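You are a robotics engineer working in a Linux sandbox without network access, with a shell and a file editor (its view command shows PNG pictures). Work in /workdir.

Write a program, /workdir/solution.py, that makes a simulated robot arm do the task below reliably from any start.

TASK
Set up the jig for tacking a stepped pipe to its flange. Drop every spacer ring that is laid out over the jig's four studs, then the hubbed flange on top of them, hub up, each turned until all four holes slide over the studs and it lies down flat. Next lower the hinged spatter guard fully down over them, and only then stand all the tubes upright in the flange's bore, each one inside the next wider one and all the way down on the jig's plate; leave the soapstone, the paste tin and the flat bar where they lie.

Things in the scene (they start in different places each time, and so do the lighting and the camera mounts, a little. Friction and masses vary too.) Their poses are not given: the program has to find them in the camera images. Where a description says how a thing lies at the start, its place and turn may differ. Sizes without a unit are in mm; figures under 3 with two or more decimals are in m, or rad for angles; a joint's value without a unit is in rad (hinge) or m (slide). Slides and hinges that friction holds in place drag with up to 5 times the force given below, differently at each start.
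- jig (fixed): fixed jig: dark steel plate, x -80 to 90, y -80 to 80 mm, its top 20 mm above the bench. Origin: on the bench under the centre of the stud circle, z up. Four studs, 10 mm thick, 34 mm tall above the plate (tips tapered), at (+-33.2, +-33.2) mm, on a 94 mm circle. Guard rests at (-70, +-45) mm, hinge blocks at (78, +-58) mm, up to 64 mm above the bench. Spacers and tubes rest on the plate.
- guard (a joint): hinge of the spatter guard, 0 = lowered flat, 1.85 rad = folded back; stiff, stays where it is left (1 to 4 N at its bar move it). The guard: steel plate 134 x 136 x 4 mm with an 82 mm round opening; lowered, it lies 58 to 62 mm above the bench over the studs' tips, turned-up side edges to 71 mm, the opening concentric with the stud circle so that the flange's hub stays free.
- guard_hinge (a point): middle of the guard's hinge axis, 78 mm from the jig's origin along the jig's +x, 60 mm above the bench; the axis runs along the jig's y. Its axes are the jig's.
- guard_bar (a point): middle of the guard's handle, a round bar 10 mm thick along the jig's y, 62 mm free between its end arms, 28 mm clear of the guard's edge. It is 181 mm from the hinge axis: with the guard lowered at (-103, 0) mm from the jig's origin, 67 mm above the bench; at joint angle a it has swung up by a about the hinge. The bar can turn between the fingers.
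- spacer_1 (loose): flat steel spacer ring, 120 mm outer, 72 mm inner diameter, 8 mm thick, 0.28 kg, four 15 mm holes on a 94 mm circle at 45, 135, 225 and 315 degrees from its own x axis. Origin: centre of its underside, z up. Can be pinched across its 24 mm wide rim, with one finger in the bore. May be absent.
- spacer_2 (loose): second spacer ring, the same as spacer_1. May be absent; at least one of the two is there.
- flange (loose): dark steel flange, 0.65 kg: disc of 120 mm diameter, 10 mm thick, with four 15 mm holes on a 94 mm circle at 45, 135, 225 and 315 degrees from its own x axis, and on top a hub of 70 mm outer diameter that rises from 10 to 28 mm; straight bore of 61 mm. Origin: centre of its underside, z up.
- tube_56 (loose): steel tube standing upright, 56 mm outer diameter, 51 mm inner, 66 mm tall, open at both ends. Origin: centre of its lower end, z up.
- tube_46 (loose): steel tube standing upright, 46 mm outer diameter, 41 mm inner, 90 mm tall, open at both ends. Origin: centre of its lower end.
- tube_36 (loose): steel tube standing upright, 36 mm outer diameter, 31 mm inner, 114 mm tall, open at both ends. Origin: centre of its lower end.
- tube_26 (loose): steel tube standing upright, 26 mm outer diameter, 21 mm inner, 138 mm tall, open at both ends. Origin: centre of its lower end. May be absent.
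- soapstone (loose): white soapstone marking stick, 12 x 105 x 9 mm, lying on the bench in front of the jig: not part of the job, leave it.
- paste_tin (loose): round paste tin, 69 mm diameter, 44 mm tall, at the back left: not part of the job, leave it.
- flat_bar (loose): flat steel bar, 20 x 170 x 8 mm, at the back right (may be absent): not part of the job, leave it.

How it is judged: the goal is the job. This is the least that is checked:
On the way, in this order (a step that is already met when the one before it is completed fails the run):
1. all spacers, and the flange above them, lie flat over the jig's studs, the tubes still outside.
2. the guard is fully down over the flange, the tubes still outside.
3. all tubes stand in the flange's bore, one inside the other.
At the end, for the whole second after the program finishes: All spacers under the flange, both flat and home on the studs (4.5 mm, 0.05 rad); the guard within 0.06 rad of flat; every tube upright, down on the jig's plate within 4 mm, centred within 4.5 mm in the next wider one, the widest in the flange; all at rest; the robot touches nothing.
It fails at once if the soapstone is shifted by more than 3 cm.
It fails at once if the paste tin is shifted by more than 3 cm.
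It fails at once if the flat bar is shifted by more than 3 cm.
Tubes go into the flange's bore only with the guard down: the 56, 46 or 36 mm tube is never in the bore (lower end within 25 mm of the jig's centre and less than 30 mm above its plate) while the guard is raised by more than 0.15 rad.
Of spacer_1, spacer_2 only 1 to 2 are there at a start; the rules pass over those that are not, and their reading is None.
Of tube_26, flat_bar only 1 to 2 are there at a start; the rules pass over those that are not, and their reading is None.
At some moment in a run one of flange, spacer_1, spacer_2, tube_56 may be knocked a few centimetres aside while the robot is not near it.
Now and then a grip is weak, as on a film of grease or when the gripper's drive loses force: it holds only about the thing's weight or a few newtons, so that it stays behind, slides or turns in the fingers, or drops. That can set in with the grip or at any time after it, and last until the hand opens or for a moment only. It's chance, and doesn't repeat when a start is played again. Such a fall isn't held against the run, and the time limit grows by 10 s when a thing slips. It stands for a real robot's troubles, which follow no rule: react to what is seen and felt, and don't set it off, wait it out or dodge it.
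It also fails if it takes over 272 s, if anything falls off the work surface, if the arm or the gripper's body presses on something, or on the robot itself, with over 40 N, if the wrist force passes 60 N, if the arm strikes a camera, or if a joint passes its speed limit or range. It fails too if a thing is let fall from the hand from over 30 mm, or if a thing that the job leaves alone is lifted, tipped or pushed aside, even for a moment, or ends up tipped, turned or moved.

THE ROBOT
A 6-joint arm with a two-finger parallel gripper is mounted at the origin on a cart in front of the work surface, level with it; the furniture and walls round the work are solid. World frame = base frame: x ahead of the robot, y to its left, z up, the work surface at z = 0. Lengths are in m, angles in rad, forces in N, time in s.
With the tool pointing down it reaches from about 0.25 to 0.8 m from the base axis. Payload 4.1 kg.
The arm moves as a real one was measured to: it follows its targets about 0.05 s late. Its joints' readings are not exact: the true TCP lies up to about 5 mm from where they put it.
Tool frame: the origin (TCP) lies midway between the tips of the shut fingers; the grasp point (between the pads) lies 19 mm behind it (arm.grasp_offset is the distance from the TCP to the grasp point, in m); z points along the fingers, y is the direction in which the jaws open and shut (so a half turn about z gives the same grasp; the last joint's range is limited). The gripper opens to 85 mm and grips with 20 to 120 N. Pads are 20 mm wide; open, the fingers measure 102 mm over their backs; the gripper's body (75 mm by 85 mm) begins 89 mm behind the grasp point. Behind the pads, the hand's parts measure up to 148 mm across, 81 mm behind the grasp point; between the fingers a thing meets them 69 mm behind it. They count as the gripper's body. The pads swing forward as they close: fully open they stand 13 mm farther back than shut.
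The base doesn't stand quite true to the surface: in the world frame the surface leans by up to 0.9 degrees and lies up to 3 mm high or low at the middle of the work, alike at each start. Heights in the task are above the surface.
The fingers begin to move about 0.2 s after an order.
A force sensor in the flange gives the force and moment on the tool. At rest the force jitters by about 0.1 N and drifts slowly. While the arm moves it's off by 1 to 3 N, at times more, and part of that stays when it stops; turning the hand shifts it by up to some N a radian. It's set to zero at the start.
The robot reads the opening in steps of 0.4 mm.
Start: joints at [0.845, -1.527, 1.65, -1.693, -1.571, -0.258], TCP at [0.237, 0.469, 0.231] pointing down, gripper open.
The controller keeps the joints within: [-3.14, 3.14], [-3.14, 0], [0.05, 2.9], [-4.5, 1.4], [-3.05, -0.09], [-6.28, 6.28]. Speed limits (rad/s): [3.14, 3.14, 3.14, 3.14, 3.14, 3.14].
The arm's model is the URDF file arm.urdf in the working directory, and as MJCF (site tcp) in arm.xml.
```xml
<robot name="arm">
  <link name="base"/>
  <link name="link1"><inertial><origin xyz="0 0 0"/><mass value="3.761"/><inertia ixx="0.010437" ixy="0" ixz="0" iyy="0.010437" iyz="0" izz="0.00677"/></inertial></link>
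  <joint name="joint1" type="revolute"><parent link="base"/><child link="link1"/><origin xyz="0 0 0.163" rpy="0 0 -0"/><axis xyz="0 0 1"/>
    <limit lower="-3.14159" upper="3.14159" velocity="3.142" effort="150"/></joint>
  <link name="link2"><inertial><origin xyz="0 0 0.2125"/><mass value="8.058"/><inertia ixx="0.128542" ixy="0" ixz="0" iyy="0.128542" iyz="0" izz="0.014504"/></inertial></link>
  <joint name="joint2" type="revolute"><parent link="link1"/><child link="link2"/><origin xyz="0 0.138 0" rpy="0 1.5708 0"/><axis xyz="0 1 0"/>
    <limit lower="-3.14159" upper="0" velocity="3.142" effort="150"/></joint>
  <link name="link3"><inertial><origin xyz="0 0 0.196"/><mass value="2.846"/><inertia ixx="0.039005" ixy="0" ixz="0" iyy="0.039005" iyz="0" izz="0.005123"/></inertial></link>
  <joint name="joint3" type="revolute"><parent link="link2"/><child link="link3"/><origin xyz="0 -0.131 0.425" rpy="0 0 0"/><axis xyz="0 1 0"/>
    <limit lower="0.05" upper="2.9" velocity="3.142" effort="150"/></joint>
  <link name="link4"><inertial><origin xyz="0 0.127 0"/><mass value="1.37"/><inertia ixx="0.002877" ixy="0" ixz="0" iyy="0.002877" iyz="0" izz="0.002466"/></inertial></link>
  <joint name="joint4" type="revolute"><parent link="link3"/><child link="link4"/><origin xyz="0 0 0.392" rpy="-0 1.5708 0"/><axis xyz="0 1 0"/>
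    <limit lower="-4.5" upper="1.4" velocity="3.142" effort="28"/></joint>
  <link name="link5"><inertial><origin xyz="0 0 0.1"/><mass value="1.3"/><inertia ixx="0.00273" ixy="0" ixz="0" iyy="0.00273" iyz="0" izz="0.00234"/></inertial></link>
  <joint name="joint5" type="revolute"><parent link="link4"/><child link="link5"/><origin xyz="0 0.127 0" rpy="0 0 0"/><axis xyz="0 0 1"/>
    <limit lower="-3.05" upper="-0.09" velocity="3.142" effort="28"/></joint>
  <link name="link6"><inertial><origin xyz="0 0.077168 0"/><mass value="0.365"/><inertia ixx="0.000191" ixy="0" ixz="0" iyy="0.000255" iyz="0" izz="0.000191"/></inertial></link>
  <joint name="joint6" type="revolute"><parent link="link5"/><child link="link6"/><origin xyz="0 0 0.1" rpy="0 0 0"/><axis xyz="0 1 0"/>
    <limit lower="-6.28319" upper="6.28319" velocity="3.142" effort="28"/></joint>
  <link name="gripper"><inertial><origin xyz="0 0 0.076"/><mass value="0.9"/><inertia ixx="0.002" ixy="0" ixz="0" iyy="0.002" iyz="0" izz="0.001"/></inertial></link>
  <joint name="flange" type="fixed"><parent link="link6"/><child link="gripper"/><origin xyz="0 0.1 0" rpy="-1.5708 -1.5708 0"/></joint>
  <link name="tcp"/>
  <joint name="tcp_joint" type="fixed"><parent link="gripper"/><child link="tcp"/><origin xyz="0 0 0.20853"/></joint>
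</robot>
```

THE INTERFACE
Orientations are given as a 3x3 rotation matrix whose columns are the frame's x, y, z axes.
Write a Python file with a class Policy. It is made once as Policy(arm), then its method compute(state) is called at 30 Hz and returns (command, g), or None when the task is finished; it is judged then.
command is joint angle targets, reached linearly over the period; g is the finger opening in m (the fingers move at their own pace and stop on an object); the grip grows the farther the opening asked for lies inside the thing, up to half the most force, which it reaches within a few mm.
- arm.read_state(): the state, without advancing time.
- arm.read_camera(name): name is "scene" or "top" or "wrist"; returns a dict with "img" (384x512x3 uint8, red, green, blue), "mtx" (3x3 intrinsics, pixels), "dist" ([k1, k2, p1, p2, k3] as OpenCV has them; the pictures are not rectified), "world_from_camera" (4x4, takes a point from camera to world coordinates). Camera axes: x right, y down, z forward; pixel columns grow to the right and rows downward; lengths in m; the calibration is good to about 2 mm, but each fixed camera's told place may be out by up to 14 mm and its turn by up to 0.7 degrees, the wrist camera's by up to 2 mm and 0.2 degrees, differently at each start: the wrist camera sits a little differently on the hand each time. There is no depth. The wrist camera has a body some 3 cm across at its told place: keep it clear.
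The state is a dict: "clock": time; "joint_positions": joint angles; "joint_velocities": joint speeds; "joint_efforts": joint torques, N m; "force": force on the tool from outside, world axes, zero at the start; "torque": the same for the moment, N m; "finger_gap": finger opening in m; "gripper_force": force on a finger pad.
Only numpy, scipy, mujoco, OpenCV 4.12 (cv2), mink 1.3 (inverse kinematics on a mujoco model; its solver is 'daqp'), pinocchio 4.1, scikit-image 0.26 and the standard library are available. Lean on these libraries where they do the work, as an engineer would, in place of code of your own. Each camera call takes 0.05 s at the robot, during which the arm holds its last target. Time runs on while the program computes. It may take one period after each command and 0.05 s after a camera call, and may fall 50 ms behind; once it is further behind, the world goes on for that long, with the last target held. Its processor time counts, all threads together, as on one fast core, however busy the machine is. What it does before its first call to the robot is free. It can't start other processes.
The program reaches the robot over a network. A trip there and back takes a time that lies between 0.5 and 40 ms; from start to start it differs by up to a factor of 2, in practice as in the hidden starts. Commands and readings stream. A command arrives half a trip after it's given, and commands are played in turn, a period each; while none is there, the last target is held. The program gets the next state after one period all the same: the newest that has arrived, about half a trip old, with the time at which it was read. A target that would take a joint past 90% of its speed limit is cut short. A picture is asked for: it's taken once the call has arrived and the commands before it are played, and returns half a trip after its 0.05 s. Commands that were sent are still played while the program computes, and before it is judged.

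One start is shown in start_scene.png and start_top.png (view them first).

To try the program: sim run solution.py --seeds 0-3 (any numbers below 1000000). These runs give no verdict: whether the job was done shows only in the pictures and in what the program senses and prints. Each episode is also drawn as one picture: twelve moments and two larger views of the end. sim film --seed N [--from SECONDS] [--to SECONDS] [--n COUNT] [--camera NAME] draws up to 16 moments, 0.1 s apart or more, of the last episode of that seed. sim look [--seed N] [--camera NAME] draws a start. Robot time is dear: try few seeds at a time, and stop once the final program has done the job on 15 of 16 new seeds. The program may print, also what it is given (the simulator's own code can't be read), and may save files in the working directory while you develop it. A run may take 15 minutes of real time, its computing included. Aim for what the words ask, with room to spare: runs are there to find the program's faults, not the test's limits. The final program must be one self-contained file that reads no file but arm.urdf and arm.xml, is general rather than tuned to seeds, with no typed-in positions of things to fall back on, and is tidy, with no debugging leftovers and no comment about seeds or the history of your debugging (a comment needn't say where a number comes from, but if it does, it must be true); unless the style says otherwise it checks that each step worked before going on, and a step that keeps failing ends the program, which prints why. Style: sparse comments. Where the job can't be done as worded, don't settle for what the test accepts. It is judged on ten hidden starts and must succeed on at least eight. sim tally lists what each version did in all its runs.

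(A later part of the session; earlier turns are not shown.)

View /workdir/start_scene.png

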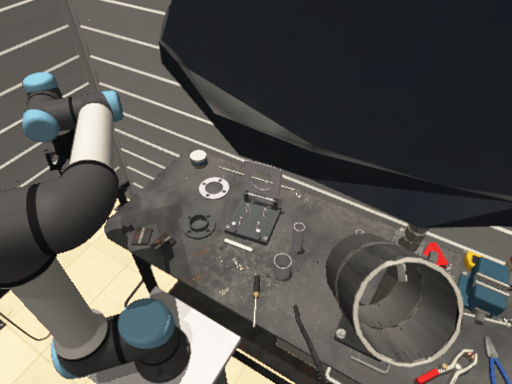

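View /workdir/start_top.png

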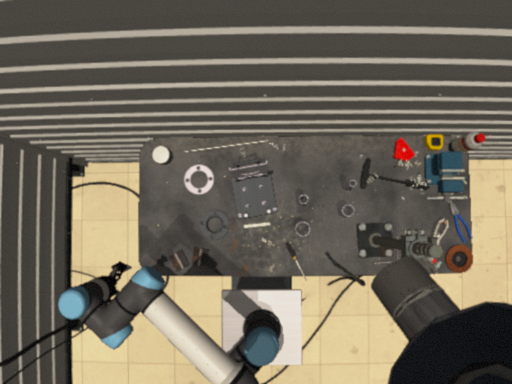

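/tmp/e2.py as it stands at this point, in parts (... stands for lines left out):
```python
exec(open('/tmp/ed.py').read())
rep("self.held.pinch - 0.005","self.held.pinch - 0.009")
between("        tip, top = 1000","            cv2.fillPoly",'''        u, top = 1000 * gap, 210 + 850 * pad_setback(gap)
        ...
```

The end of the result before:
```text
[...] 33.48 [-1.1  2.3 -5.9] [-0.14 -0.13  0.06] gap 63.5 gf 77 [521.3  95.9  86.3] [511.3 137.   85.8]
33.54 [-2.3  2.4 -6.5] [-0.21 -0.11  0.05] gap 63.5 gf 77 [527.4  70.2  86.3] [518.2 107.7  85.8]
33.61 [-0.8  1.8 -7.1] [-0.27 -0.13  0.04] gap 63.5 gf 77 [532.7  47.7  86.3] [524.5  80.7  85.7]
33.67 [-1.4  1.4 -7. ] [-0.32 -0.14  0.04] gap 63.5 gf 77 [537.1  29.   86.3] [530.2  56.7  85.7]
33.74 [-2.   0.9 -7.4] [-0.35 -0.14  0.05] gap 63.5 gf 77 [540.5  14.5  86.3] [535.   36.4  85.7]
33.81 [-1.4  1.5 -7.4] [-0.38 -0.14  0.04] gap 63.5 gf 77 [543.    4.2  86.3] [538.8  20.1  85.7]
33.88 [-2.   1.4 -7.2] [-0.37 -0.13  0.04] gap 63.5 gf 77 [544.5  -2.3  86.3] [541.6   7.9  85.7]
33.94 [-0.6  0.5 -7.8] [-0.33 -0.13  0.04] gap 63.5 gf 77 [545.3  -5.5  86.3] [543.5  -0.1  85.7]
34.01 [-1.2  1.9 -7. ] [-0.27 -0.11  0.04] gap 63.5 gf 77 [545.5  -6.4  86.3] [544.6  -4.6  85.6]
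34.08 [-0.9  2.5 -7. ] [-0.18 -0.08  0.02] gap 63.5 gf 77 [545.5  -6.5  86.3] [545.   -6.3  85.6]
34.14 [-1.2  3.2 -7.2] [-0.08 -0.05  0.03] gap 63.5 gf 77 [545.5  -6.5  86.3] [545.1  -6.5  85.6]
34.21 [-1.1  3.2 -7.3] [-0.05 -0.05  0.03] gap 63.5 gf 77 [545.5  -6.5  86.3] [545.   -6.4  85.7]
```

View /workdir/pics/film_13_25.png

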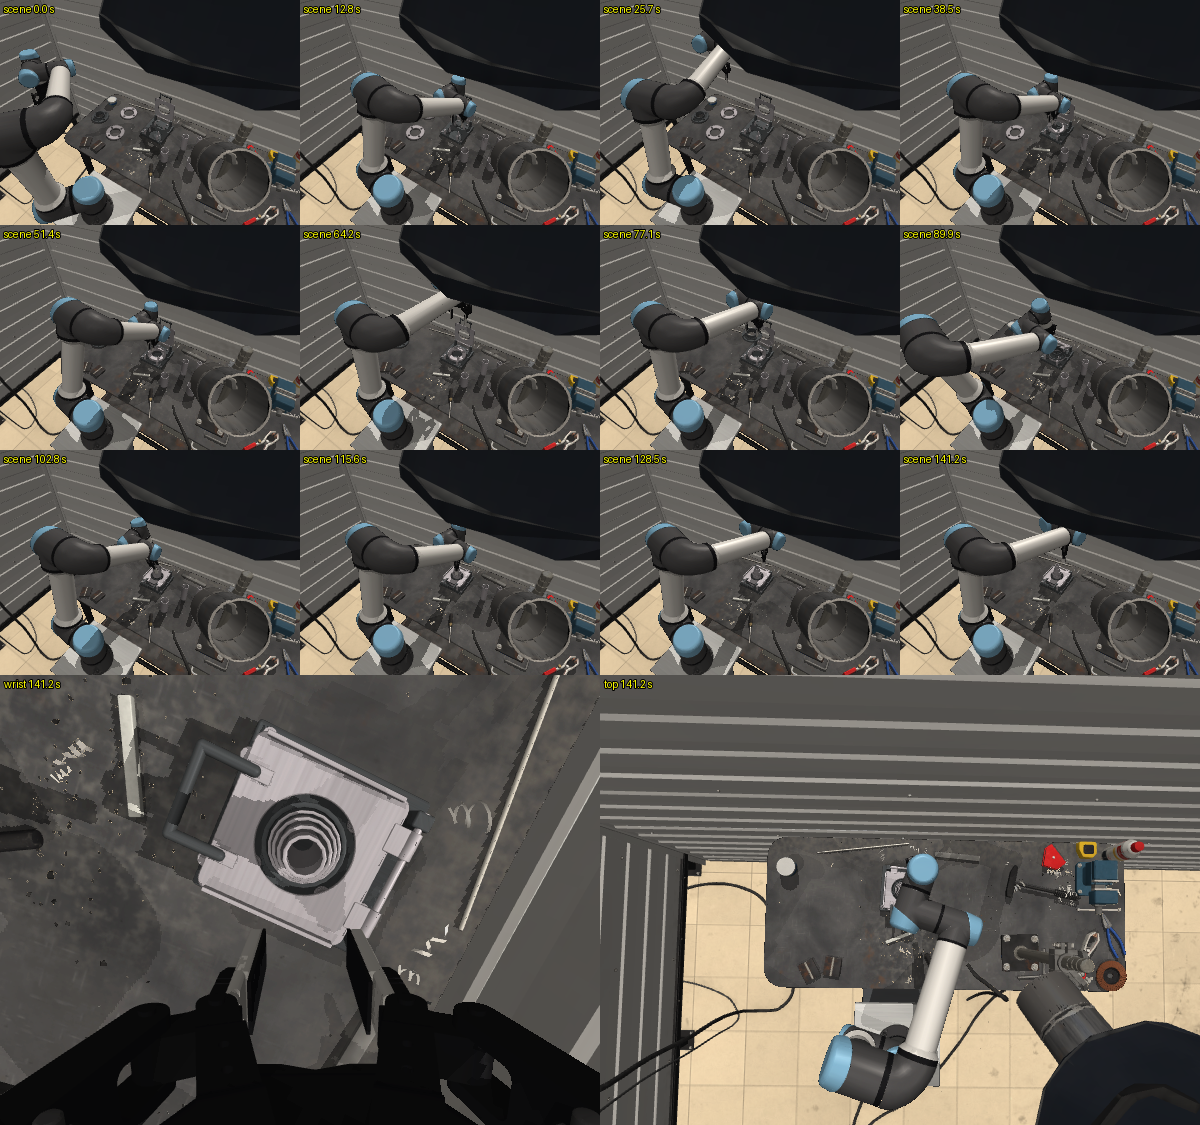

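```bash
cd /workdir; cp solution.py dev/v1.py; cat > /tmp/e4.py <<'E'
exec(open('/tmp/ed.py').read())
between("FURNITURE = [","ROOM =",'''FURNITURE = [((0.273, -0.402, 0.375), (0.117, -0.484, 0.551), 0.077), ((0.35, -0.455, 0), (0.361, -0.467, 0.51), 0.03),
             ((0.295, 0.22, -0.01), (0.29, 0.38, -0.01), 0.035), ((0.35, -0.097, 0.01), (0.22, -0.16, 0.01), 0.015),
             ((0.555, -0.41, 0.01), (0.675, -0.427, 0.01), 0.02), ((0.27, -0.395, 0), (0.425, -0.395, 0), 0.025)]
''')
rep("TRIES = 5","TRIES = 6\nFIRM = 35.0")
rep('''    T = fit(part.outline, T, views)
    if part.kind''','''    free = SLIDE if part.kind == "flange" else LEVEL
    T = fit(part.outline, T, views, free, (3, 2.5, 2))
    if part.kind''')
rep("fit(part.shape, T, views, LEVEL, (3, 2, 2))","fit(part.shape, T, views, free, (3, 2, 2))")
rep("        if match < 0.45 or any","        if match < (0.45 if part.kind == \"flange\" else 0.55) or any")
rep("if abs(T[2, 3]) < 0.009 and","if abs(T[2, 3]) < 0.012 and")
rep('''    home = apart(T, seat) < 0.0042 and abs(T[2, 3] - seat[2, 3]) < 0.0045 and lean(T) < 0.05
    return T if home and quality > GOOD[part.kind] else None
''','''    home = apart(T, seat) < 0.0045 and -0.006 < T[2, 3] - seat[2, 3] < 0.003 and lean(T) < 0.05
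    return at_height(T, seat[2, 3]) if home and quality > GOOD[part.kind] and right_metal(part, T, [view]) else None


def find_held(part, expected, view, jaws):
    """The pose of a part that may have slid or swung in the fingers since it was at `expected`, and its support."""
    free = LEVEL if part.kind == "tube" else FREE
    T = fit(part.shape, fit(part.shape, expected, [view], LEVEL, (4, 3)), [view], free, (2.5, 2))
    if support(part.shape, T, [view]) < GOOD[part.kind] + 0.2:
        starts = [shifted(expected, (0, 0, -z)) for z in (0.004, 0.008, 0.012)]
        others = [fit(part.shape, fit(part.shape, S, [view], free, (6, 4, 3)), [view], free, (2.5, 2)) for S in starts]
        T = max([T] + others, key=lambda U: support(part.shape, U, [view]) + 0.08 * (U is T))
    quality = support(part.shape, T, [view])
    return (swung(part, T, view, jaws) if part.kind == "tube" else T), quality


def swung(tube, T, view, jaws):
    """Swing a tube about the axis of the jaws until its lower end fits the picture."""
    eye = apply(np.linalg.inv(T), view.T[:3, 3])[:2]
    outside = np.linalg.norm(eye) > tube.radius + 0.015
    foot = Shape([(0, 0, 0, tube.radius / MM - (0.25 if outside else 2.75), 1)])
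    if outside:
        foot.keep(foot.normals[:, :2] @ eye > 0.3 * np.linalg.norm(eye))
    top = frame((0, 0, tube.height))
    shifts = np.arange(-40, 41) * 0.0005
    poses = [nudge(T @ top, np.r_[0, 0, 0, jaws * 100 * s / tube.height]) @ np.linalg.inv(top) for s in shifts]
    scores = np.convolve([support(foot, U, [view]) for U in poses], (0.25, 0.5, 0.25), "same")
    best = np.argmax(scores - 0.25 * np.minimum(np.abs(shifts) / 0.003, 1))
    note(f"swung {shifts[best] / MM} score {scores[best]:.2f} at zero {scores[40]:.2f} outside {outside}")
    return poses[best] if scores[best] > 0.55 else T
''')
rep('''        self.bright = bright

''','''        self.bright = bright

    def keep(self, chosen):
        self.points, self.tangents, self.normals = self.points[chosen], self.tangents[chosen], self.normals[chosen]

''')
between("def face_brightness(","def measure(",'''def right_metal(part, T, views):
    """A spacer's face is far brighter than what lies beside it; the flange's is not."""
    if part.kind == "tube":
        return True
    a = np.linspace(0, 2 * np.pi, 60)
    ratios = []
    for v in views:
        uv = np.array([v.project(apply(T, np.c_[r * np.cos(a), r * np.sin(a), 0.008 + 0 * a])) for r in (0.056, 0.072)])
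        face, beside = v.sample(v.grey, uv) + 1
        ratios += list((face / beside)[v.sample(v.clear, uv).min(axis=0) > 0.5])
    note(f"face {np.median(ratios) if ratios else 0:.2f}")
    return bool(ratios) and (np.median(ratios) > 1.45) == (part.kind == "spacer")


''')
rep('''        if part.kind != "tube" and (face_brightness(T, views) > 1.45) != (part.kind == "spacer"):''','''        if not right_metal(part, T, views):''')
rep(''' face {face_brightness(T, views):.2f}")''','")')
between("    def move(self","    def obstacles",'''    def move(self, T, speed=0.5, watch=False):
        """Straight move that backs off from a collision and, with `watch`, brakes when the grip weakens."""
        a, b = to_vector(self.goal), to_vector(T)
        way, turn = np.linalg.norm((b - a)[:3]), np.abs(b - a)[3:] * (2, 2, 1)
        seconds = max(1.9 * np.linalg.norm((b - a)[:2]) / speed, 3.8 * way, np.sqrt(3.5 * way), turn.max(), np.sqrt(0.7 * turn.max()), 0.1)
        before, trail = self.force(), [self.goal]
        u, pace, weak = 0.0, 1.0, 0
        while u < 1:
            weak = weak + 1 if watch and self.state["gripper_force"] < FIRM else 0
            if weak > 1 or pace < 1:
                pace -= 0.17
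            if pace < 0:
                raise Setback(f"the grip on the {self.held.name} gave way")
            u = min(u + pace * DT / seconds, 1)
            self.command(to_pose(a + (b - a) * u ** 3 * (10 - 15 * u + 6 * u * u)))
            trail.append(self.goal)
            yield
            if np.linalg.norm(self.force()) > np.linalg.norm(before) + 22:
                for back in trail[:-9:-1]:
                    self.command(back)
                    yield
                raise Setback("the hand ran into something")

''')
between("    def travel(self","    def lower(self",'''    def route(self, T):
        """The stops on the lowest way to T that is clear: up, across (perhaps round a corner) and down."""
        things, routes = self.obstacles(), []
        detours = [None] + [(x * r, y * r, 0, 0, 0, 0) for r in (0.05, 0.1) for x, y in ((-1, 0), (1, 0), (0, 1), (0, -1))]
        for z in max(self.goal[2, 3], T[2, 3]) + np.array([0, 0.02, 0.04, 0.07, 0.1, 0.14, 0.2]):
            a, b = to_vector(at_height(self.goal, z)), to_vector(at_height(T, z))
            ends = self.clearance([to_pose(a), to_pose(b)], self.state["finger_gap"], things)
            for detour in detours if self.held else detours[:2]:
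                stops = [a, b] if detour is None else [a, (a + b) / 2 + detour, b]
                poses = [to_pose(v) for s, e in zip(stops, stops[1:]) for v in np.linspace(s, e, 16 // (len(stops) - 1))]
                routes.append((self.clearance(poses, self.state["finger_gap"], things), [to_pose(v) for v in stops] + [T]))
                if routes[-1][0] > np.clip(ends - 0.002, 0.005, 0.012):
                    note(f"route room {routes[-1][0]:.3f} z {z:.3f} detour {detour}")
                    return routes[-1][1]
                if ends < 0.005:
                    break
        note(f"route TIGHT {max(r[0] for r in routes)}")
        return max(routes, key=lambda r: r[0])[1]

    def travel(self, T, speed=0.5, watch=False):
        for stop in self.route(T):
            if not np.allclose(stop, self.goal, atol=2e-4):
                yield from self.move(stop, speed, watch)

''')
rep('''        return [[hand((0, 0, part.height - 0.009)''','''        return [[hand((0, 0, part.height - 0.0095)''')
rep("frame((0, 0, 0.009 + back))","frame((0, 0, 0.0095 + back))")
rep("hand((0, 0, 0.0125 - back), np.pi)","hand((0, 0, 0.0115 - back), np.pi)")
between('''        yield from self.move(at_height(T, part.height + 0.012))''','''        note(f"gap {self''','''        yield from self.move(at_height(T, part.height + 0.010))
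        if part.kind == "tube":
            blocked = (yield from self.lower(T[2, 3], [T[2, 3] - 0.004])) is not None
        else:
            # The finger tips feel for the bench beside a spacer, or for the flange's disc.
            level = part.pose[2, 3] + 0.01 * (part.kind == "flange") - pad_setback(self.gap)
            touch = yield from self.lower(level - 0.008, [level + 0.001, level - 0.002])
            note(f"bench touch {touch} expected {level}")
            blocked = touch is None or touch > level + 0.0055
            if not blocked:
                part.pose = shifted(part.pose, (0, 0, touch - level))
                yield from self.move(part.pose @ G)
        if blocked:
            self.clutter.append((T[:3, 3] * (1, 1, 0), T[:3, 3] * (1, 1, 0) + (0, 0, 0.005), 0.002))
            yield from self.move(shifted(T, (0, 0, 0.06)))
            raise Setback(f"the fingers did not come down beside the {part.name}")
        yield from self.fingers(part.pinch - 0.015)
''')
between("    def regard_held(self","    def seat(self",'''    def regard_held(self, slack):
        """Measure how the part sits in the hand; it may have moved by `slack` since the last look."""
        part = self.held
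        view = yield from self.look()
        self.check_grip()
        expected = self.goal @ self.grip
        T, quality = find_held(part, expected, view, self.goal[:3, 1])
        D = np.linalg.inv(expected) @ T
        note(f"held d {(D[:3, 3] / MM).round(2)} rot {Rotation.from_matrix(D[:3, :3]).as_rotvec().round(4)} support {quality:.2f}")
        if quality > GOOD[part.kind]:
            self.grip = np.linalg.inv(self.goal) @ T
        if quality <= GOOD[part.kind] or np.linalg.norm(D[:3, 3]) > slack or lean(D) > 10 * slack:
            raise Setback(f"the {part.name} has moved in the hand")
        return view

    def release(self):
        part, self.held = self.held, None
        yield from self.fingers(min(part.pinch + 0.014, OPEN))
        yield from self.move(shifted(self.goal, (0, 0, 0.035)))

    def set_down(self):
        """Free the hand after a setback: stand the part on the nearest clear spot, or note where it was lost."""
        part, things = self.held, self.obstacles()
        now = self.goal @ self.grip
        spot = frame((*now[:2, 3], 0), rot("z", heading(now)))
        if self.holding():
            spots = [spot] + [frame((*p[:2, 3], 0), spot[:3, :3]) for p in (self.stage, part.pose)]
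            spot = next((s for s in spots if self.clearance([s @ np.linalg.inv(self.grip)], part.pinch + 0.014, things) > 0.004), spots[-1])
            T = spot @ np.linalg.inv(self.grip)
            if apart(spot, now) > MM or lean(now) > 0.03:
                yield from self.travel(at_height(T, max(self.goal[2, 3], T[2, 3] + 0.01)), part.pace())
            yield from self.lower(T[2, 3] - 0.004, T[2, 3] + np.array([0, 0.006, 0.012]))
        part.pose = spot
        yield from self.release()

''')
rep('''    def hull(self):''','''    def pace(self):
        """A carrying speed at which it would not topple if it fell."""
        return min(0.8 * np.sqrt(2 * 9.81 * (np.hypot(self.height / 2, self.radius) - self.height / 2)), 0.3)

    def hull(self):''')
rep("self.held = self.grip = None","self.held = self.grip = self.stage = None")
rep('''np.linalg.inv(self.goal) @ part.pose
''','''np.linalg.inv(self.goal) @ part.pose
        self.stage = part.pose
''')
between("    def hand_for(self","    # ------------------------------------------------------------ the guard",'''    def hand_for(self, part, seat):
        """The hand pose that puts the held part at `seat`, turned as its symmetry allows."""
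        if part.kind == "tube":
            return seat @ frame(R=rot("z", heading(self.goal @ self.grip))) @ np.linalg.inv(self.grip)
        poses = [seat @ frame(R=rot("z", k * np.pi / 2)) @ np.linalg.inv(self.grip) for k in range(4)]
        return min(poses, key=lambda T: abs(to_vector(T)[5] - np.pi - heading(self.jig)))

    def bring(self, part, seat, height):
        """Carry the part just above the bench to the jig's side, and only there lift it to `height`."""
        T, things, options = self.hand_for(part, seat), self.obstacles(), []
        side = np.sign(apply(np.linalg.inv(self.jig), part.pose[:3, 3])[1])
        low = 0.026 if part.kind == "tube" else 0.016
        for x in (0, -0.04, 0.04, -0.08):
            spot = self.jig @ frame((x, side * (0.105 + part.radius), 0))
            facing = heading(self.jig) + np.arctan2(-side * 0.13, -x) - to_vector(T)[5]
            for turn in facing + np.array([0, -0.5, 0.5, np.pi]) if part.kind == "tube" else [0.0]:
                over = frame(seat[:3, 3], rot("z", turn)) @ frame(-seat[:3, 3]) @ T
                beside = shifted(over, spot[:3, 3] - seat[:3, 3])
                high = shifted(beside, (0, 0, height))
                room = self.clearance([high, shifted(over, (0, 0, height - seat[2, 3]))], part.pinch, things)
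                room = min(room, self.clearance([over], part.pinch + 0.014, FURNITURE + [p.cylinder() for p in self.loose if p is not part]))
                free = self.clearance([shifted(beside, (0, 0, z)) for z in (low, (low + height) / 2)], part.pinch, things) > 0.01
                merit = 10 * min(room, 0.01) + 0.05 * free - 0.1 * apart(spot, part.pose) - 0.01 * abs(turn - facing) * (part.kind == "tube")
                options.append((merit, free, spot, shifted(beside, (0, 0, low)), high))
        _, free, spot, beside, high = max(options, key=lambda o: o[0])
        note(f"stage {spot[:3, 3]} free {free} yaw {to_vector(high)[5]:.2f}")
        if free:
            yield from self.travel(beside, part.pace(), watch=True)
            self.stage = spot
        yield from self.travel(high, part.pace(), watch=True)

    def sight_bore(self, view):
        """Measure again whatever forms the bore, since it can shift within its play."""
        outer = self.stack[-1]
        if outer.kind == "tube":
            pose = find_seated(outer, outer.pose, view)
        else:
            pose = fit(HUB, outer.pose, [view], SLIDE, (3, 2))
            note(f"hub {(pose[:3, 3] - outer.pose[:3, 3]) / MM} {support(HUB, pose, [view])}")
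            pose = pose if support(HUB, pose, [view]) > 0.5 else None
        if pose is not None:
            outer.pose = pose
        return pose is not None

    def place(self, part):
        """Carry the held part to its seat and lower it. Returns whether it was felt to bottom there."""
        seat, entry = self.seat(part)
        height = max(entry, 0.07) + 0.012
        yield from self.move(shifted(self.goal, (0, 0, 0.012)), watch=True)
        yield from self.regard_held(0.006)
        yield from self.bring(part, seat, height)
        view = yield from self.regard_held(0.011)
        sighted = part.kind != "tube" or self.sight_bore(view)
        rings = [(r * np.cos(a), r * np.sin(a)) for r, n in ((0.002, 5), (0.004, 7)) for a in np.arange(n) * 2 * np.pi / n]
        for k, (dx, dy) in enumerate([(0, 0), (0, 0)] + rings):
            if part.kind == "tube" and (k == 1 or k == 0 and not sighted):
                T = shifted(self.hand_for(part, seat), (0, 0, height - seat[2, 3]))
                yield from self.move(at_height(self.goal, T[2, 3]))
                yield from self.move(shifted(T, -0.05 * rot("z", to_vector(T)[5])[:, 0]))
                self.sight_bore((yield from self.regard_held(0.011)))
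            seat, entry = self.seat(part)
            T = shifted(self.hand_for(part, seat), (dx, dy, 0))
            home, rim = T[2, 3], T[2, 3] + entry - seat[2, 3]
            yield from self.move(at_height(T, max(self.goal[2, 3], rim + 0.005)))
            self.check_grip()
            yield from self.move(at_height(T, rim + 0.005))
            touch = yield from self.lower(home - 0.006, [rim, home - 0.001])
            note(f"touch {None if touch is None else round((touch - home) / MM, 2)} rim {(rim - home) / MM:.1f} at {dx:.4f} {dy:.4f} drift {(self.goal[:2, 3] - T[:2, 3]) / MM}")
            if touch is None or touch < home + 0.003:
                return touch is not None
            self.check_grip()
            yield from self.move(at_height(self.goal, max(rim, touch) + 0.007))
            yield from self.regard_held(0.02)
        raise Setback(f"the {part.name} does not go in")

    def inspect(self, part):
        """Look down on the jig, twice if need be; if the part is home, move it to the stack."""
        seat, _ = self.seat(part)
        yaw = to_vector(self.goal)[5] if part.kind == "tube" else heading(self.jig) + np.pi
        for turn, rise in ((0, 0.04), (-0.8, 0.06)):
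            T = hand(seat[:3, 3] + (0, 0, part.height + rise), yaw + turn) @ frame((-0.04 * (part.kind == "tube"), 0, 0))
            yield from self.travel(at_height(T, max(T[2, 3], 0.10)))
            pose = find_seated(part, seat, (yield from self.look()))
            if pose is not None:
                part.pose = pose
                self.loose.remove(part)
                self.stack.append(part)
                return True
        return False

    def install(self, part):
        if self.held:
            yield from self.set_down()
            if apart(part.pose, self.jig) < 0.06 and (yield from self.inspect(part)):
                return
        yield from self.pick(part)
        yield from self.place(part)
        part.pose = self.goal @ self.grip
        yield from self.release()
        if not (yield from self.inspect(part)):
            raise Setback(f"the {part.name} is not home")

''')
rep("        except Failure as why:","        except (Failure, Setback) as why:")
rep("Returns whether it was felt to bottom there.","")
rep('''lower it. """''','''lower it."""''')
rep("                return touch is not None\n","                return\n")
open('solution.py','w').write(s)
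E
python /tmp/e4.py; sed -i 's/-P 4/-P 4/' dev/go.sh; time dev/go.sh 3 8 20 23; for s in 3 8 20 23; do grep -v "route room.*None\|  find\| face \|  tin\|soap\|  gap" dev/log$s.txt; done
```

```text
seed 3: stopped at 35.49 s: the force at the wrist passed 60 N (35.49 s, 2.91 s of it while the program computed)
  peaks (forces smoothed over 0.04 s; joint_speed as a share of its limit): {'wrist_N': 62.75, 'joint_speed': 0.58}
  printed:
       6.7      jig [0.5308 0.0295 0.005 ] 0.03973343403028207 match 0.6986514925956726
      12.4      cal [0.5303 0.0285 0.0026] [ 0.0118 -0.0109  0.9999] mount [0.4004 0.7869 0.1406] zoom 1.0051671688169501 support 0.8406182274189038
      14.1      touch 0.85
      14.7 s  found spacer, spacer, flange, tube_56, tube_46, tube_36, tube_26
      14.7      guard 1.61 score 0.40 other 0.34
      14.7      grasp room 0.073 tilt 0.00 yaw 2.58
      21.0      bench touch -0.00038606522007161165 expected -0.001593584379088791
      22.0      held d [-0.11  0.25 -2.15] rot [ 0.0083 -0.006  -0.0032] support 0.76
      22.0      stage [ 0.525   0.1934 -0.    ] free False yaw 3.18
      24.1      held d [-0.21  0.5   0.54] rot [-0.0071  0.0048 -0.0019] support 0.70
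      27.5      touch -1.11 rim 34.0 at 0.0000 0.0000 drift [0. 0.]
      29.4      seated spacer d [ 0.22  0.32 -1.36] lean 0.006 support 0.57
      29.4 s  spacer on the studs
      29.4      grasp room 0.050 tilt 0.00 yaw 3.06
      32.6      bench touch -0.0007604681305507788 expected -0.001586879027584553
      33.6      held d [-0.03  0.42 -1.88] rot [-0.0008 -0.0087 -0.0072] support 0.76
      33.6      stage [ 0.565   0.1947 -0.    ] free True yaw 3.18
      34.9      held d [-0.09  0.18  0.24] rot [-0.0006  0.0045  0.0009] support 0.74
seed 3 drawn, picture: /workdir/pics/film_17_3.png
1 run
seed 8: ran (130.6 s, 5.8 s of it while the program computed)
  peaks (forces smoothed over 0.04 s; joint_speed as a share of its limit): {'wrist_N': 22.64, 'joint_speed': 0.61}
  printed:
       6.7      jig [0.4833 0.0043 0.0049] 0.122337858652229 match 0.7622386813163757
      12.4      cal [0.4832 0.0035 0.0018] [ 0.0126 -0.0095  0.9999] mount [1.2298 0.1908 0.0513] zoom 1.0063789817741926 support 0.8888478239941188
      14.0      touch 1.48
      14.5 s  found spacer, spacer, flange, tube_56, tube_46, tube_36, tube_26
      14.5      guard 1.80 score 0.43 other 0.39
      14.5      grasp room 0.094 tilt 0.00 yaw 3.65
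      21.1      bench touch -0.0008161739159703585 expected -0.002003154494966879
      22.1      held d [-0.03  0.32 -2.13] rot [ 0.0041 -0.0143 -0.006 ] support 0.91
      22.1      stage [0.4642 0.1674 0.    ] free False yaw 3.26
      24.3      held d [ 0.   -0.12 -0.26] rot [-0.014   0.005  -0.0018] support 0.81
      27.7      touch -2.35 rim 34.0 at 0.0000 0.0000 drift [0. 0.]
      29.6      seated spacer d [ 0.16  0.83 -1.62] lean 0.012 support 0.89
      29.6 s  spacer on the studs
      29.6      grasp room 0.058 tilt 0.00 yaw 2.72
      32.9      bench touch 0.0004789460928448525 expected -0.0009257229591224728
      33.9      held d [-0.09  0.21 -2.33] rot [ 0.0079 -0.014  -0.0024] support 0.97
      33.9      stage [0.5039 0.172  0.    ] free False yaw 3.26
      35.2      held d [-0.06  0.05 -0.18] rot [-0.0123  0.003  -0.0001] support 0.80
      38.6      touch -2.33 rim 26.0 at 0.0000 0.0000 drift [0. 0.]
      40.5      seated spacer d [ 0.21  0.77 -1.32] lean 0.016 support 0.94
      40.5 s  spacer on the studs
      40.5      grasp room 0.079 tilt 0.00 yaw 3.21
      44.1      bench touch -0.0033860562372587 expected -0.002960903451436724
      45.2      held d [ 1.16 -0.47 -3.52] rot [-0.0045 -0.0008 -0.0018] support 0.67
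      45.2      stage [0.4245 0.1628 0.    ] free True yaw 3.26
      46.6      held d [-0.49  0.37  0.83] rot [0.0056 0.0003 0.0011] support 0.71
      49.7      touch -1.43 rim 18.0 at 0.0000 0.0000 drift [0. 0.]
      51.2      seated flange d [ 0.41  0.74 -3.21] lean 0.029 support 0.58
      51.2 s  flange on the studs
      53.8      guard 1.81 score 0.62 other 0.48
      56.2      bar gap 0.005026 [-0.2295  0.2335  2.9526]
      60.9      swing end 0.019 give [-3.0605  0.      0.    ] drag 7.395973958833878
      63.2      guard -0.01 score 0.88 other 0.57
      63.2 s  guard down
      63.2      grasp room 0.025 tilt 0.00 yaw 1.88
      68.1      grasp room 0.046 tilt 0.00 yaw -0.00
      72.0      swung 0.5 score 0.86 at zero 0.80 outside True
      72.0      held d [ 0.57  0.17 -0.82] rot [ 0.     -0.0076 -0.0001] support 0.98
      72.0      stage [ 0.4985 -0.1286 -0.    ] free True yaw 1.69
      74.8      swung 0.0 score 0.72 at zero 0.72 outside True
      74.8      held d [ 0.24  0.05 -0.07] rot [-0. -0.  0.] support 0.97
      74.8      hub [-0.0869 -0.5074  0.    ] 0.7070728302001953
      78.2      touch -1.02 rim 44.0 at 0.0000 0.0000 drift [0. 0.]
      80.0      seated tube_56 d [-0.43  0.3   0.  ] lean 0.000 support 0.99
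      80.0 s  tube_56 in the bore
      80.0      grasp room 0.036 tilt 0.17 yaw 1.57
      84.1      swung 0.0 score 0.71 at zero 0.71 outside True
      84.1      held d [-0.27 -0.22 -1.06] rot [0.     0.     0.0001] support 0.95
      84.1      stage [ 0.5377 -0.119  -0.    ] free True yaw 1.98
      87.0      swung 0.0 score 0.68 at zero 0.68 outside True
      87.0      held d [-0.01  0.4   0.54] rot [-0.  0. -0.] support 0.96
      87.0      seated tube_56 d [0.47 0.03 0.  ] lean 0.000 support 0.74
      90.7      touch -1.02 rim 66.0 at 0.0000 0.0000 drift [0. 0.]
      92.5      seated tube_46 d [-0.06  0.86  0.  ] lean 0.000 support 0.87
      92.5 s  tube_46 in the bore
      92.5      grasp room 0.049 tilt 0.34 yaw 1.96
      96.7      swung -1.0 score 0.73 at zero 0.35 outside True
      96.7      held d [  0.21  -1.21 -10.57] rot [-0.0081 -0.0034  0.0001] support 0.73
      96.7 s  tube_36 in the bore? Not yet: the tube_36 has moved in the hand
      98.4      grasp room 0.048 tilt 0.34 yaw 1.96
     101.4      swung -0.5 score 0.63 at zero 0.53 outside True
     101.4      held d [-0.12 -0.62 -0.9 ] rot [-0.0041 -0.0017  0.0002] support 0.72
     101.4      stage [ 0.4179 -0.1279  0.    ] free True yaw 1.13
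     101.4      route room 0.020 z 0.161 detour (-0.1, 0.0, 0, 0, 0, 0)
     106.5      swung 0.0 score 0.55 at zero 0.55 outside True
     106.5      held d [ 0.64 -1.4  -1.77] rot [-0. -0. -0.] support 0.98
     106.5      seated tube_46 d [-7. -7.  0.] lean 0.000 support 0.00
     107.4      swung 0.0 score 0.78 at zero 0.78 outside True
     107.4      held d [ 0.1  -0.09 -0.28] rot [0. 0. 0.] support 0.97
     107.4      seated tube_46 d [ 0.02 -0.56  0.  ] lean 0.000 support 0.86
     111.2      touch -0.86 rim 90.0 at 0.0000 0.0000 drift [0. 0.]
     113.2      seated tube_36 d [0.43 1.65 0.  ] lean 0.000 support 0.72
     113.2 s  tube_36 in the bore
     113.2      grasp room 0.056 tilt 0.00 yaw 1.18
     116.6      swung 0.0 score 0.93 at zero 0.93 outside True
     116.6      held d [ -0.16  -0.19 -12.35] rot [ 0. -0.  0.] support 0.97
     116.6 s  tube_26 in the bore? Not yet: the tube_26 has moved in the hand
     118.0      grasp room 0.056 tilt 0.00 yaw 1.18
     120.7      swung 0.5 score 0.86 at zero 0.80 outside True
     120.7      held d [-0.08  0.3  -1.04] rot [ 0.0033 -0.0014 -0.    ] support 0.93
     120.7      stage [ 0.4173 -0.1229  0.    ] free True yaw 1.13
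     123.0      swung 0.0 score 0.76 at zero 0.76 outside True
     123.0      held d [0.09 0.2  0.61] rot [ 0. -0.  0.] support 0.95
     123.0      seated tube_36 d [ 0.22 -0.08  0.  ] lean 0.000 support 0.92
     127.5      touch -1.29 rim 114.0 at 0.0000 0.0000 drift [0. 0.]
     129.2      seated tube_26 d [-0.32  0.1  -0.  ] lean 0.000 support 0.91
     129.2 s  tube_26 in the bore
    TAG 1683962091
seed 8 drawn, picture: /workdir/pics/film_14_8.png
1 run
seed 20: ran (115.14 s, 5.18 s of it while the program computed)
  peaks (forces smoothed over 0.04 s; joint_speed as a share of its limit): {'wrist_N': 22.8, 'joint_speed': 0.58}
  printed:
       6.7      jig [ 0.5087 -0.0289  0.0042] 0.01655812855096983 match 0.6841474175453186
      12.5      cal [ 0.5088 -0.0297  0.0015] [ 0.0091 -0.0103  0.9999] mount [0.4174 1.1824 0.1643] zoom 1.0058134596736907 support 0.879600860073064
      14.1      touch 1.51
      14.7 s  found spacer, spacer, flange, tube_56, tube_46, tube_36, tube_26
      14.7      guard 1.69 score 0.48 other 0.35
      14.7      grasp room 0.032 tilt 0.00 yaw 2.76
      21.3      bench touch -0.0005569928558608155 expected -0.0013009820101602607
      22.3      held d [-0.18  0.14 -4.5 ] rot [ 0.0583 -0.001  -0.0052] support 0.96
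      22.3      stage [ 0.547   0.1357 -0.    ] free True yaw 3.16
      24.0      held d [-0.2   0.14  0.1 ] rot [ 0.0018 -0.0032  0.0015] support 0.95
      27.4      touch -0.42 rim 34.0 at 0.0000 0.0000 drift [0. 0.]
      29.2      seated spacer d [-0.24  0.99 -0.85] lean 0.008 support 0.81
      29.2 s  spacer on the studs
      29.2      grasp room 0.144 tilt 0.00 yaw 3.43
      33.4      bench touch -0.0008888629371824504 expected -0.0014716480752183288
      34.4      held d [-0.08  0.15 -1.43] rot [ 0.0119 -0.0101 -0.0077] support 0.86
      34.4      stage [ 0.507   0.1352 -0.    ] free True yaw 3.16
      38.1      held d [ 0.08 -0.08  0.07] rot [-0.0014  0.0011  0.0013] support 0.96
      41.2      touch -0.42 rim 26.0 at 0.0000 0.0000 drift [0. 0.]
      43.0      seated spacer d [-0.06  0.97 -0.68] lean 0.009 support 0.87
      43.0 s  spacer on the studs
      43.0      grasp room 0.037 tilt 0.00 yaw 3.62
      46.8      bench touch -0.003929563463524403 expected -0.002960903451436724
      47.9      held d [ 0.63 -0.23 -2.63] rot [-0.0083  0.0068  0.0031] support 0.67
      47.9      stage [ 0.427   0.1344 -0.    ] free True yaw 3.15
      49.4      held d [ 0.26 -0.25 -0.19] rot [-0.0071  0.0059 -0.001 ] support 0.64
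      52.2      touch 2.51 rim 18.0 at 0.0000 0.0000 drift [0. 0.]
      53.7      seated flange d [-0.42  0.17 -2.31] lean 0.003 support 0.55
      53.7 s  flange on the studs
      56.4      guard 1.70 score 0.70 other 0.41
      58.7      bar gap 0.005026 [-2.1063  0.4266  2.955 ]
      63.2      swing end 0.019 give [-2.846  0.     0.   ] drag 7.2491391707458845
      65.5      guard 0.00 score 0.85 other 0.54
      65.5 s  guard down
      65.5      grasp room 0.035 tilt 0.00 yaw 1.60
      69.6      swung 0.0 score 0.74 at zero 0.74 outside True
      69.6      held d [-0.25 -0.01 -1.14] rot [ 0.     -0.      0.0004] support 0.95
      69.6      stage [ 0.5502 -0.1623 -0.    ] free True yaw 1.88
      71.2      swung 0.0 score 0.50 at zero 0.50 outside True
      71.2      held d [-0.01  0.12  0.07] rot [-0.  0. -0.] support 0.93
      71.2      hub [0.2329 0.1577 0.    ] 0.719761221749442
      74.5      touch -0.4 rim 44.0 at 0.0000 0.0000 drift [0. 0.]
      76.3      seated tube_56 d [-0.21  0.18  0.  ] lean 0.000 support 0.93
      76.3 s  tube_56 in the bore
      76.3      grasp room 0.037 tilt 0.34 yaw 1.52
      80.3      swung 0.5 score 0.82 at zero 0.76 outside True
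      80.3      held d [-0.24  0.25 -0.95] rot [ 0.0056 -0.      0.    ] support 0.96
      80.3      stage [ 0.5102 -0.1577 -0.    ] free True yaw 1.58
      82.6      swung -0.5 score 0.75 at zero 0.62 outside True
      82.6      held d [-0.01 -0.16  0.41] rot [-0.0056  0.     -0.    ] support 0.94
      82.6      seated tube_56 d [-0.59 -4.58  0.  ] lean 0.000 support 0.35
      83.5      swung -0.5 score 0.80 at zero 0.74 outside True
      83.5      held d [ 0.02 -0.77 -0.41] rot [-0.0056  0.     -0.    ] support 0.94
      83.5      seated tube_56 d [ 0.02 -0.3   0.  ] lean 0.000 support 0.85
      86.9      touch -0.4 rim 66.0 at 0.0000 0.0000 drift [0. 0.]
      88.9      seated tube_46 d [-0.02  1.77  0.  ] lean 0.000 support 0.65
      88.9 s  tube_46 in the bore
      88.9      grasp room 0.067 tilt 0.00 yaw 1.57
      92.6      swung 0.0 score 0.73 at zero 0.73 outside True
      92.6      held d [-0.32  0.29 -0.34] rot [0. 0. 0.] support 0.95
      92.6      stage [ 0.5501 -0.1523 -0.    ] free True yaw 1.88
      95.8      swung 0.0 score 0.61 at zero 0.61 outside True
      95.8      held d [0.03 0.12 0.2 ] rot [ 0.     -0.      0.0001] support 0.88
      95.8      seated tube_46 d [0.09 0.59 0.  ] lean 0.000 support 0.86
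      99.7      touch -0.13 rim 90.0 at 0.0000 0.0000 drift [0. 0.]
     101.5      seated tube_36 d [0.19 0.08 0.  ] lean 0.000 support 0.68
     101.5 s  tube_36 in the bore
     101.5      grasp room 0.036 tilt 0.00 yaw 1.96
     105.0      swung 0.0 score 0.78 at zero 0.78 outside True
     105.0      held d [-0.44  0.59  1.29] rot [0. 0. 0.] support 0.85
     105.0      stage [ 0.4301 -0.1486 -0.    ] free True yaw 1.03
     107.5      swung 0.0 score 0.56 at zero 0.56 outside True
     107.5      held d [ 0.49 -0.84 -1.7 ] rot [-0. -0. -0.] support 0.97
     107.5      seated tube_36 d [0.13 0.5  0.  ] lean 0.000 support 0.79
     112.0      touch -0.96 rim 114.0 at 0.0000 0.0000 drift [0. 0.]
     113.8      seated tube_26 d [-0.13  0.18 -0.  ] lean 0.000 support 0.79
     113.8 s  tube_26 in the bore
    TAG 923980729
seed 20 drawn, picture: /workdir/pics/film_16_20.png
1 run
seed 23: ran (115.31 s, 4.96 s of it while the program computed)
  peaks (forces smoothed over 0.04 s; joint_speed as a share of its limit): {'wrist_N': 24.45, 'joint_speed': 0.58}
  printed:
       6.7      jig [ 0.4834 -0.0392  0.0056] -0.14985924722964106 match 0.7760151028633118
      12.5      cal [ 0.4839 -0.0392  0.0023] [ 0.0146 -0.0092  0.9999] mount [0.4809 0.6897 0.1349] zoom 1.0057909715365623 support 0.8738246994188474
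      14.2      touch 0.56
      14.7 s  found spacer, spacer, flange, tube_56, tube_46, tube_36, tube_26
      14.7      guard 1.74 score 0.45 other 0.39
      14.7      grasp room 0.109 tilt 0.00 yaw 3.52
      21.9      bench touch 0.00079703356468383 expected 0.0001482949949240791
      22.9      held d [ 0.01  0.8  -1.56] rot [ 0.0044 -0.0069 -0.0021] support 0.89
      22.9      stage [0.5088 0.1239 0.    ] free False yaw 2.99
      25.5      held d [ 0.11  0.07 -0.19] rot [-0.0066  0.0003 -0.0004] support 0.91
      28.9      touch -1.22 rim 34.0 at 0.0000 0.0000 drift [0. 0.]
      30.8      seated spacer d [-0.31  0.62 -0.56] lean 0.005 support 0.84
      30.8 s  spacer on the studs
      30.8      grasp room 0.069 tilt 0.00 yaw 2.86
      34.3      bench touch -0.001783899949864387 expected -0.002415957081664588
      35.3      held d [ 0.11  0.84 -1.48] rot [ 0.0032 -0.0022 -0.0019] support 0.84
      35.3      stage [0.4297 0.136  0.    ] free True yaw 2.99
      36.7      held d [ 0.03  0.05 -0.4 ] rot [ 0.0008 -0.004   0.0006] support 0.88
      40.0      touch -1.09 rim 26.0 at 0.0000 0.0000 drift [0. 0.]
      41.8      seated spacer d [-0.29  0.7  -0.35] lean 0.006 support 0.89
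      41.8 s  spacer on the studs
      41.8      grasp room 0.060 tilt 0.00 yaw 3.22
      45.2      bench touch -0.0008143097953058533 expected -0.002960903451436724
      46.3      held d [-0.    0.12 -2.73] rot [-0.0065 -0.0014 -0.0037] support 0.69
      46.3      stage [0.5483 0.1179 0.    ] free True yaw 2.99
      47.9      held d [ 0.23  0.08 -0.14] rot [0.0115 0.0006 0.0054] support 0.70
      51.0      touch -1.41 rim 18.0 at 0.0000 0.0000 drift [0. 0.]
      52.5      seated flange d [-0.31  0.43 -1.94] lean 0.010 support 0.61
      52.5 s  flange on the studs
      55.1      guard 1.75 score 0.60 other 0.50
      57.5      bar gap 0.005026 [1.0667 0.0807 3.1898]
      62.2      swing end 0.015 give [-3.1851  0.      0.    ] drag 6.826572917758269
      64.5      guard -0.01 score 0.75 other 0.62
      64.5 s  guard down
      64.5      grasp room 0.066 tilt 0.00 yaw 1.59
      66.3      grasp room 0.020 tilt 0.17 yaw 1.20
      69.5      swung 0.0 score 0.83 at zero 0.83 outside True
      69.5      held d [-0.23 -0.21 -1.26] rot [ 0.     -0.      0.0007] support 0.69
      69.5      stage [ 0.5034 -0.1767  0.    ] free True yaw 1.22
      71.5      swung 0.0 score 0.93 at zero 0.93 outside True
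      71.5      held d [ 0.07  0.05 -0.22] rot [ 0.     -0.      0.0001] support 0.76
      71.5      hub [ 0.1897  0.5461 -0.    ] 0.7743854341052827
      74.8      touch -0.61 rim 44.0 at 0.0000 0.0000 drift [0. 0.]
      76.7      seated tube_56 d [-0.02  1.15  0.  ] lean 0.000 support 0.96
      76.7 s  tube_56 in the bore
      76.7      grasp room 0.031 tilt 0.00 yaw 1.29
      80.1      swung 0.5 score 0.90 at zero 0.80 outside True
      80.1      held d [ 0.17  0.42 -0.53] rot [ 0.0051 -0.0021 -0.    ] support 0.82
      80.1      stage [ 0.4646 -0.1657  0.    ] free True yaw 1.42
      81.7      swung 0.0 score 0.80 at zero 0.80 outside True
      81.7      held d [0.07 0.2  0.08] rot [-0.  0. -0.] support 0.89
      81.7      seated tube_56 d [0.02 0.42 0.  ] lean 0.000 support 0.99
      85.3      touch -0.58 rim 66.0 at 0.0000 0.0000 drift [0. 0.]
      87.1      seated tube_46 d [-0.42  0.01  0.  ] lean 0.000 support 0.84
      87.1 s  tube_46 in the bore
      87.1      grasp room 0.029 tilt 0.00 yaw 1.96
      90.9      swung 0.0 score 0.72 at zero 0.72 outside True
      90.9      held d [ 0.04 -0.03 -0.83] rot [-0.     -0.     -0.0001] support 0.81
      90.9      stage [ 0.5049 -0.1668  0.    ] free True yaw 1.72
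      94.1      swung -0.5 score 0.82 at zero 0.75 outside True
      94.1      held d [ 0.3  -0.52 -0.43] rot [-0.0041 -0.0017 -0.    ] support 0.84
      94.1      seated tube_46 d [-0.04  0.64  0.  ] lean 0.000 support 0.91
      98.1      touch -0.69 rim 90.0 at 0.0000 0.0000 drift [0. 0.]
      99.9      seated tube_36 d [-0.53  0.52 -0.  ] lean 0.000 support 0.86
      99.9 s  tube_36 in the bore
      99.9      grasp room 0.029 tilt 0.17 yaw 0.39
     104.0      swung 0.5 score 0.89 at zero 0.77 outside True
     104.0      held d [-0.25  0.1  -2.49] rot [ 0.0014 -0.0033  0.0003] support 0.65
     104.0      stage [ 0.5057 -0.1619  0.    ] free True yaw 1.72
     107.7      swung 0.5 score 0.99 at zero 0.94 outside True
     107.7      held d [ 0.61 -0.06 -0.49] rot [ 0.0014 -0.0033 -0.    ] support 0.88
     107.7      seated tube_36 d [-0.1   0.24  0.  ] lean 0.000 support 0.99
     112.1      touch -0.32 rim 114.0 at 0.0000 0.0000 drift [0. 0.]
     113.9      seated tube_26 d [-0.98  0.69 -0.  ] lean 0.000 support 0.74
     113.9 s  tube_26 in the bore
    TAG 1847820934
seed 23 drawn, picture: /workdir/pics/film_15_23.png
1 run

real	4m34.882s
user	0m0.231s
sys	0m0.114s
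```

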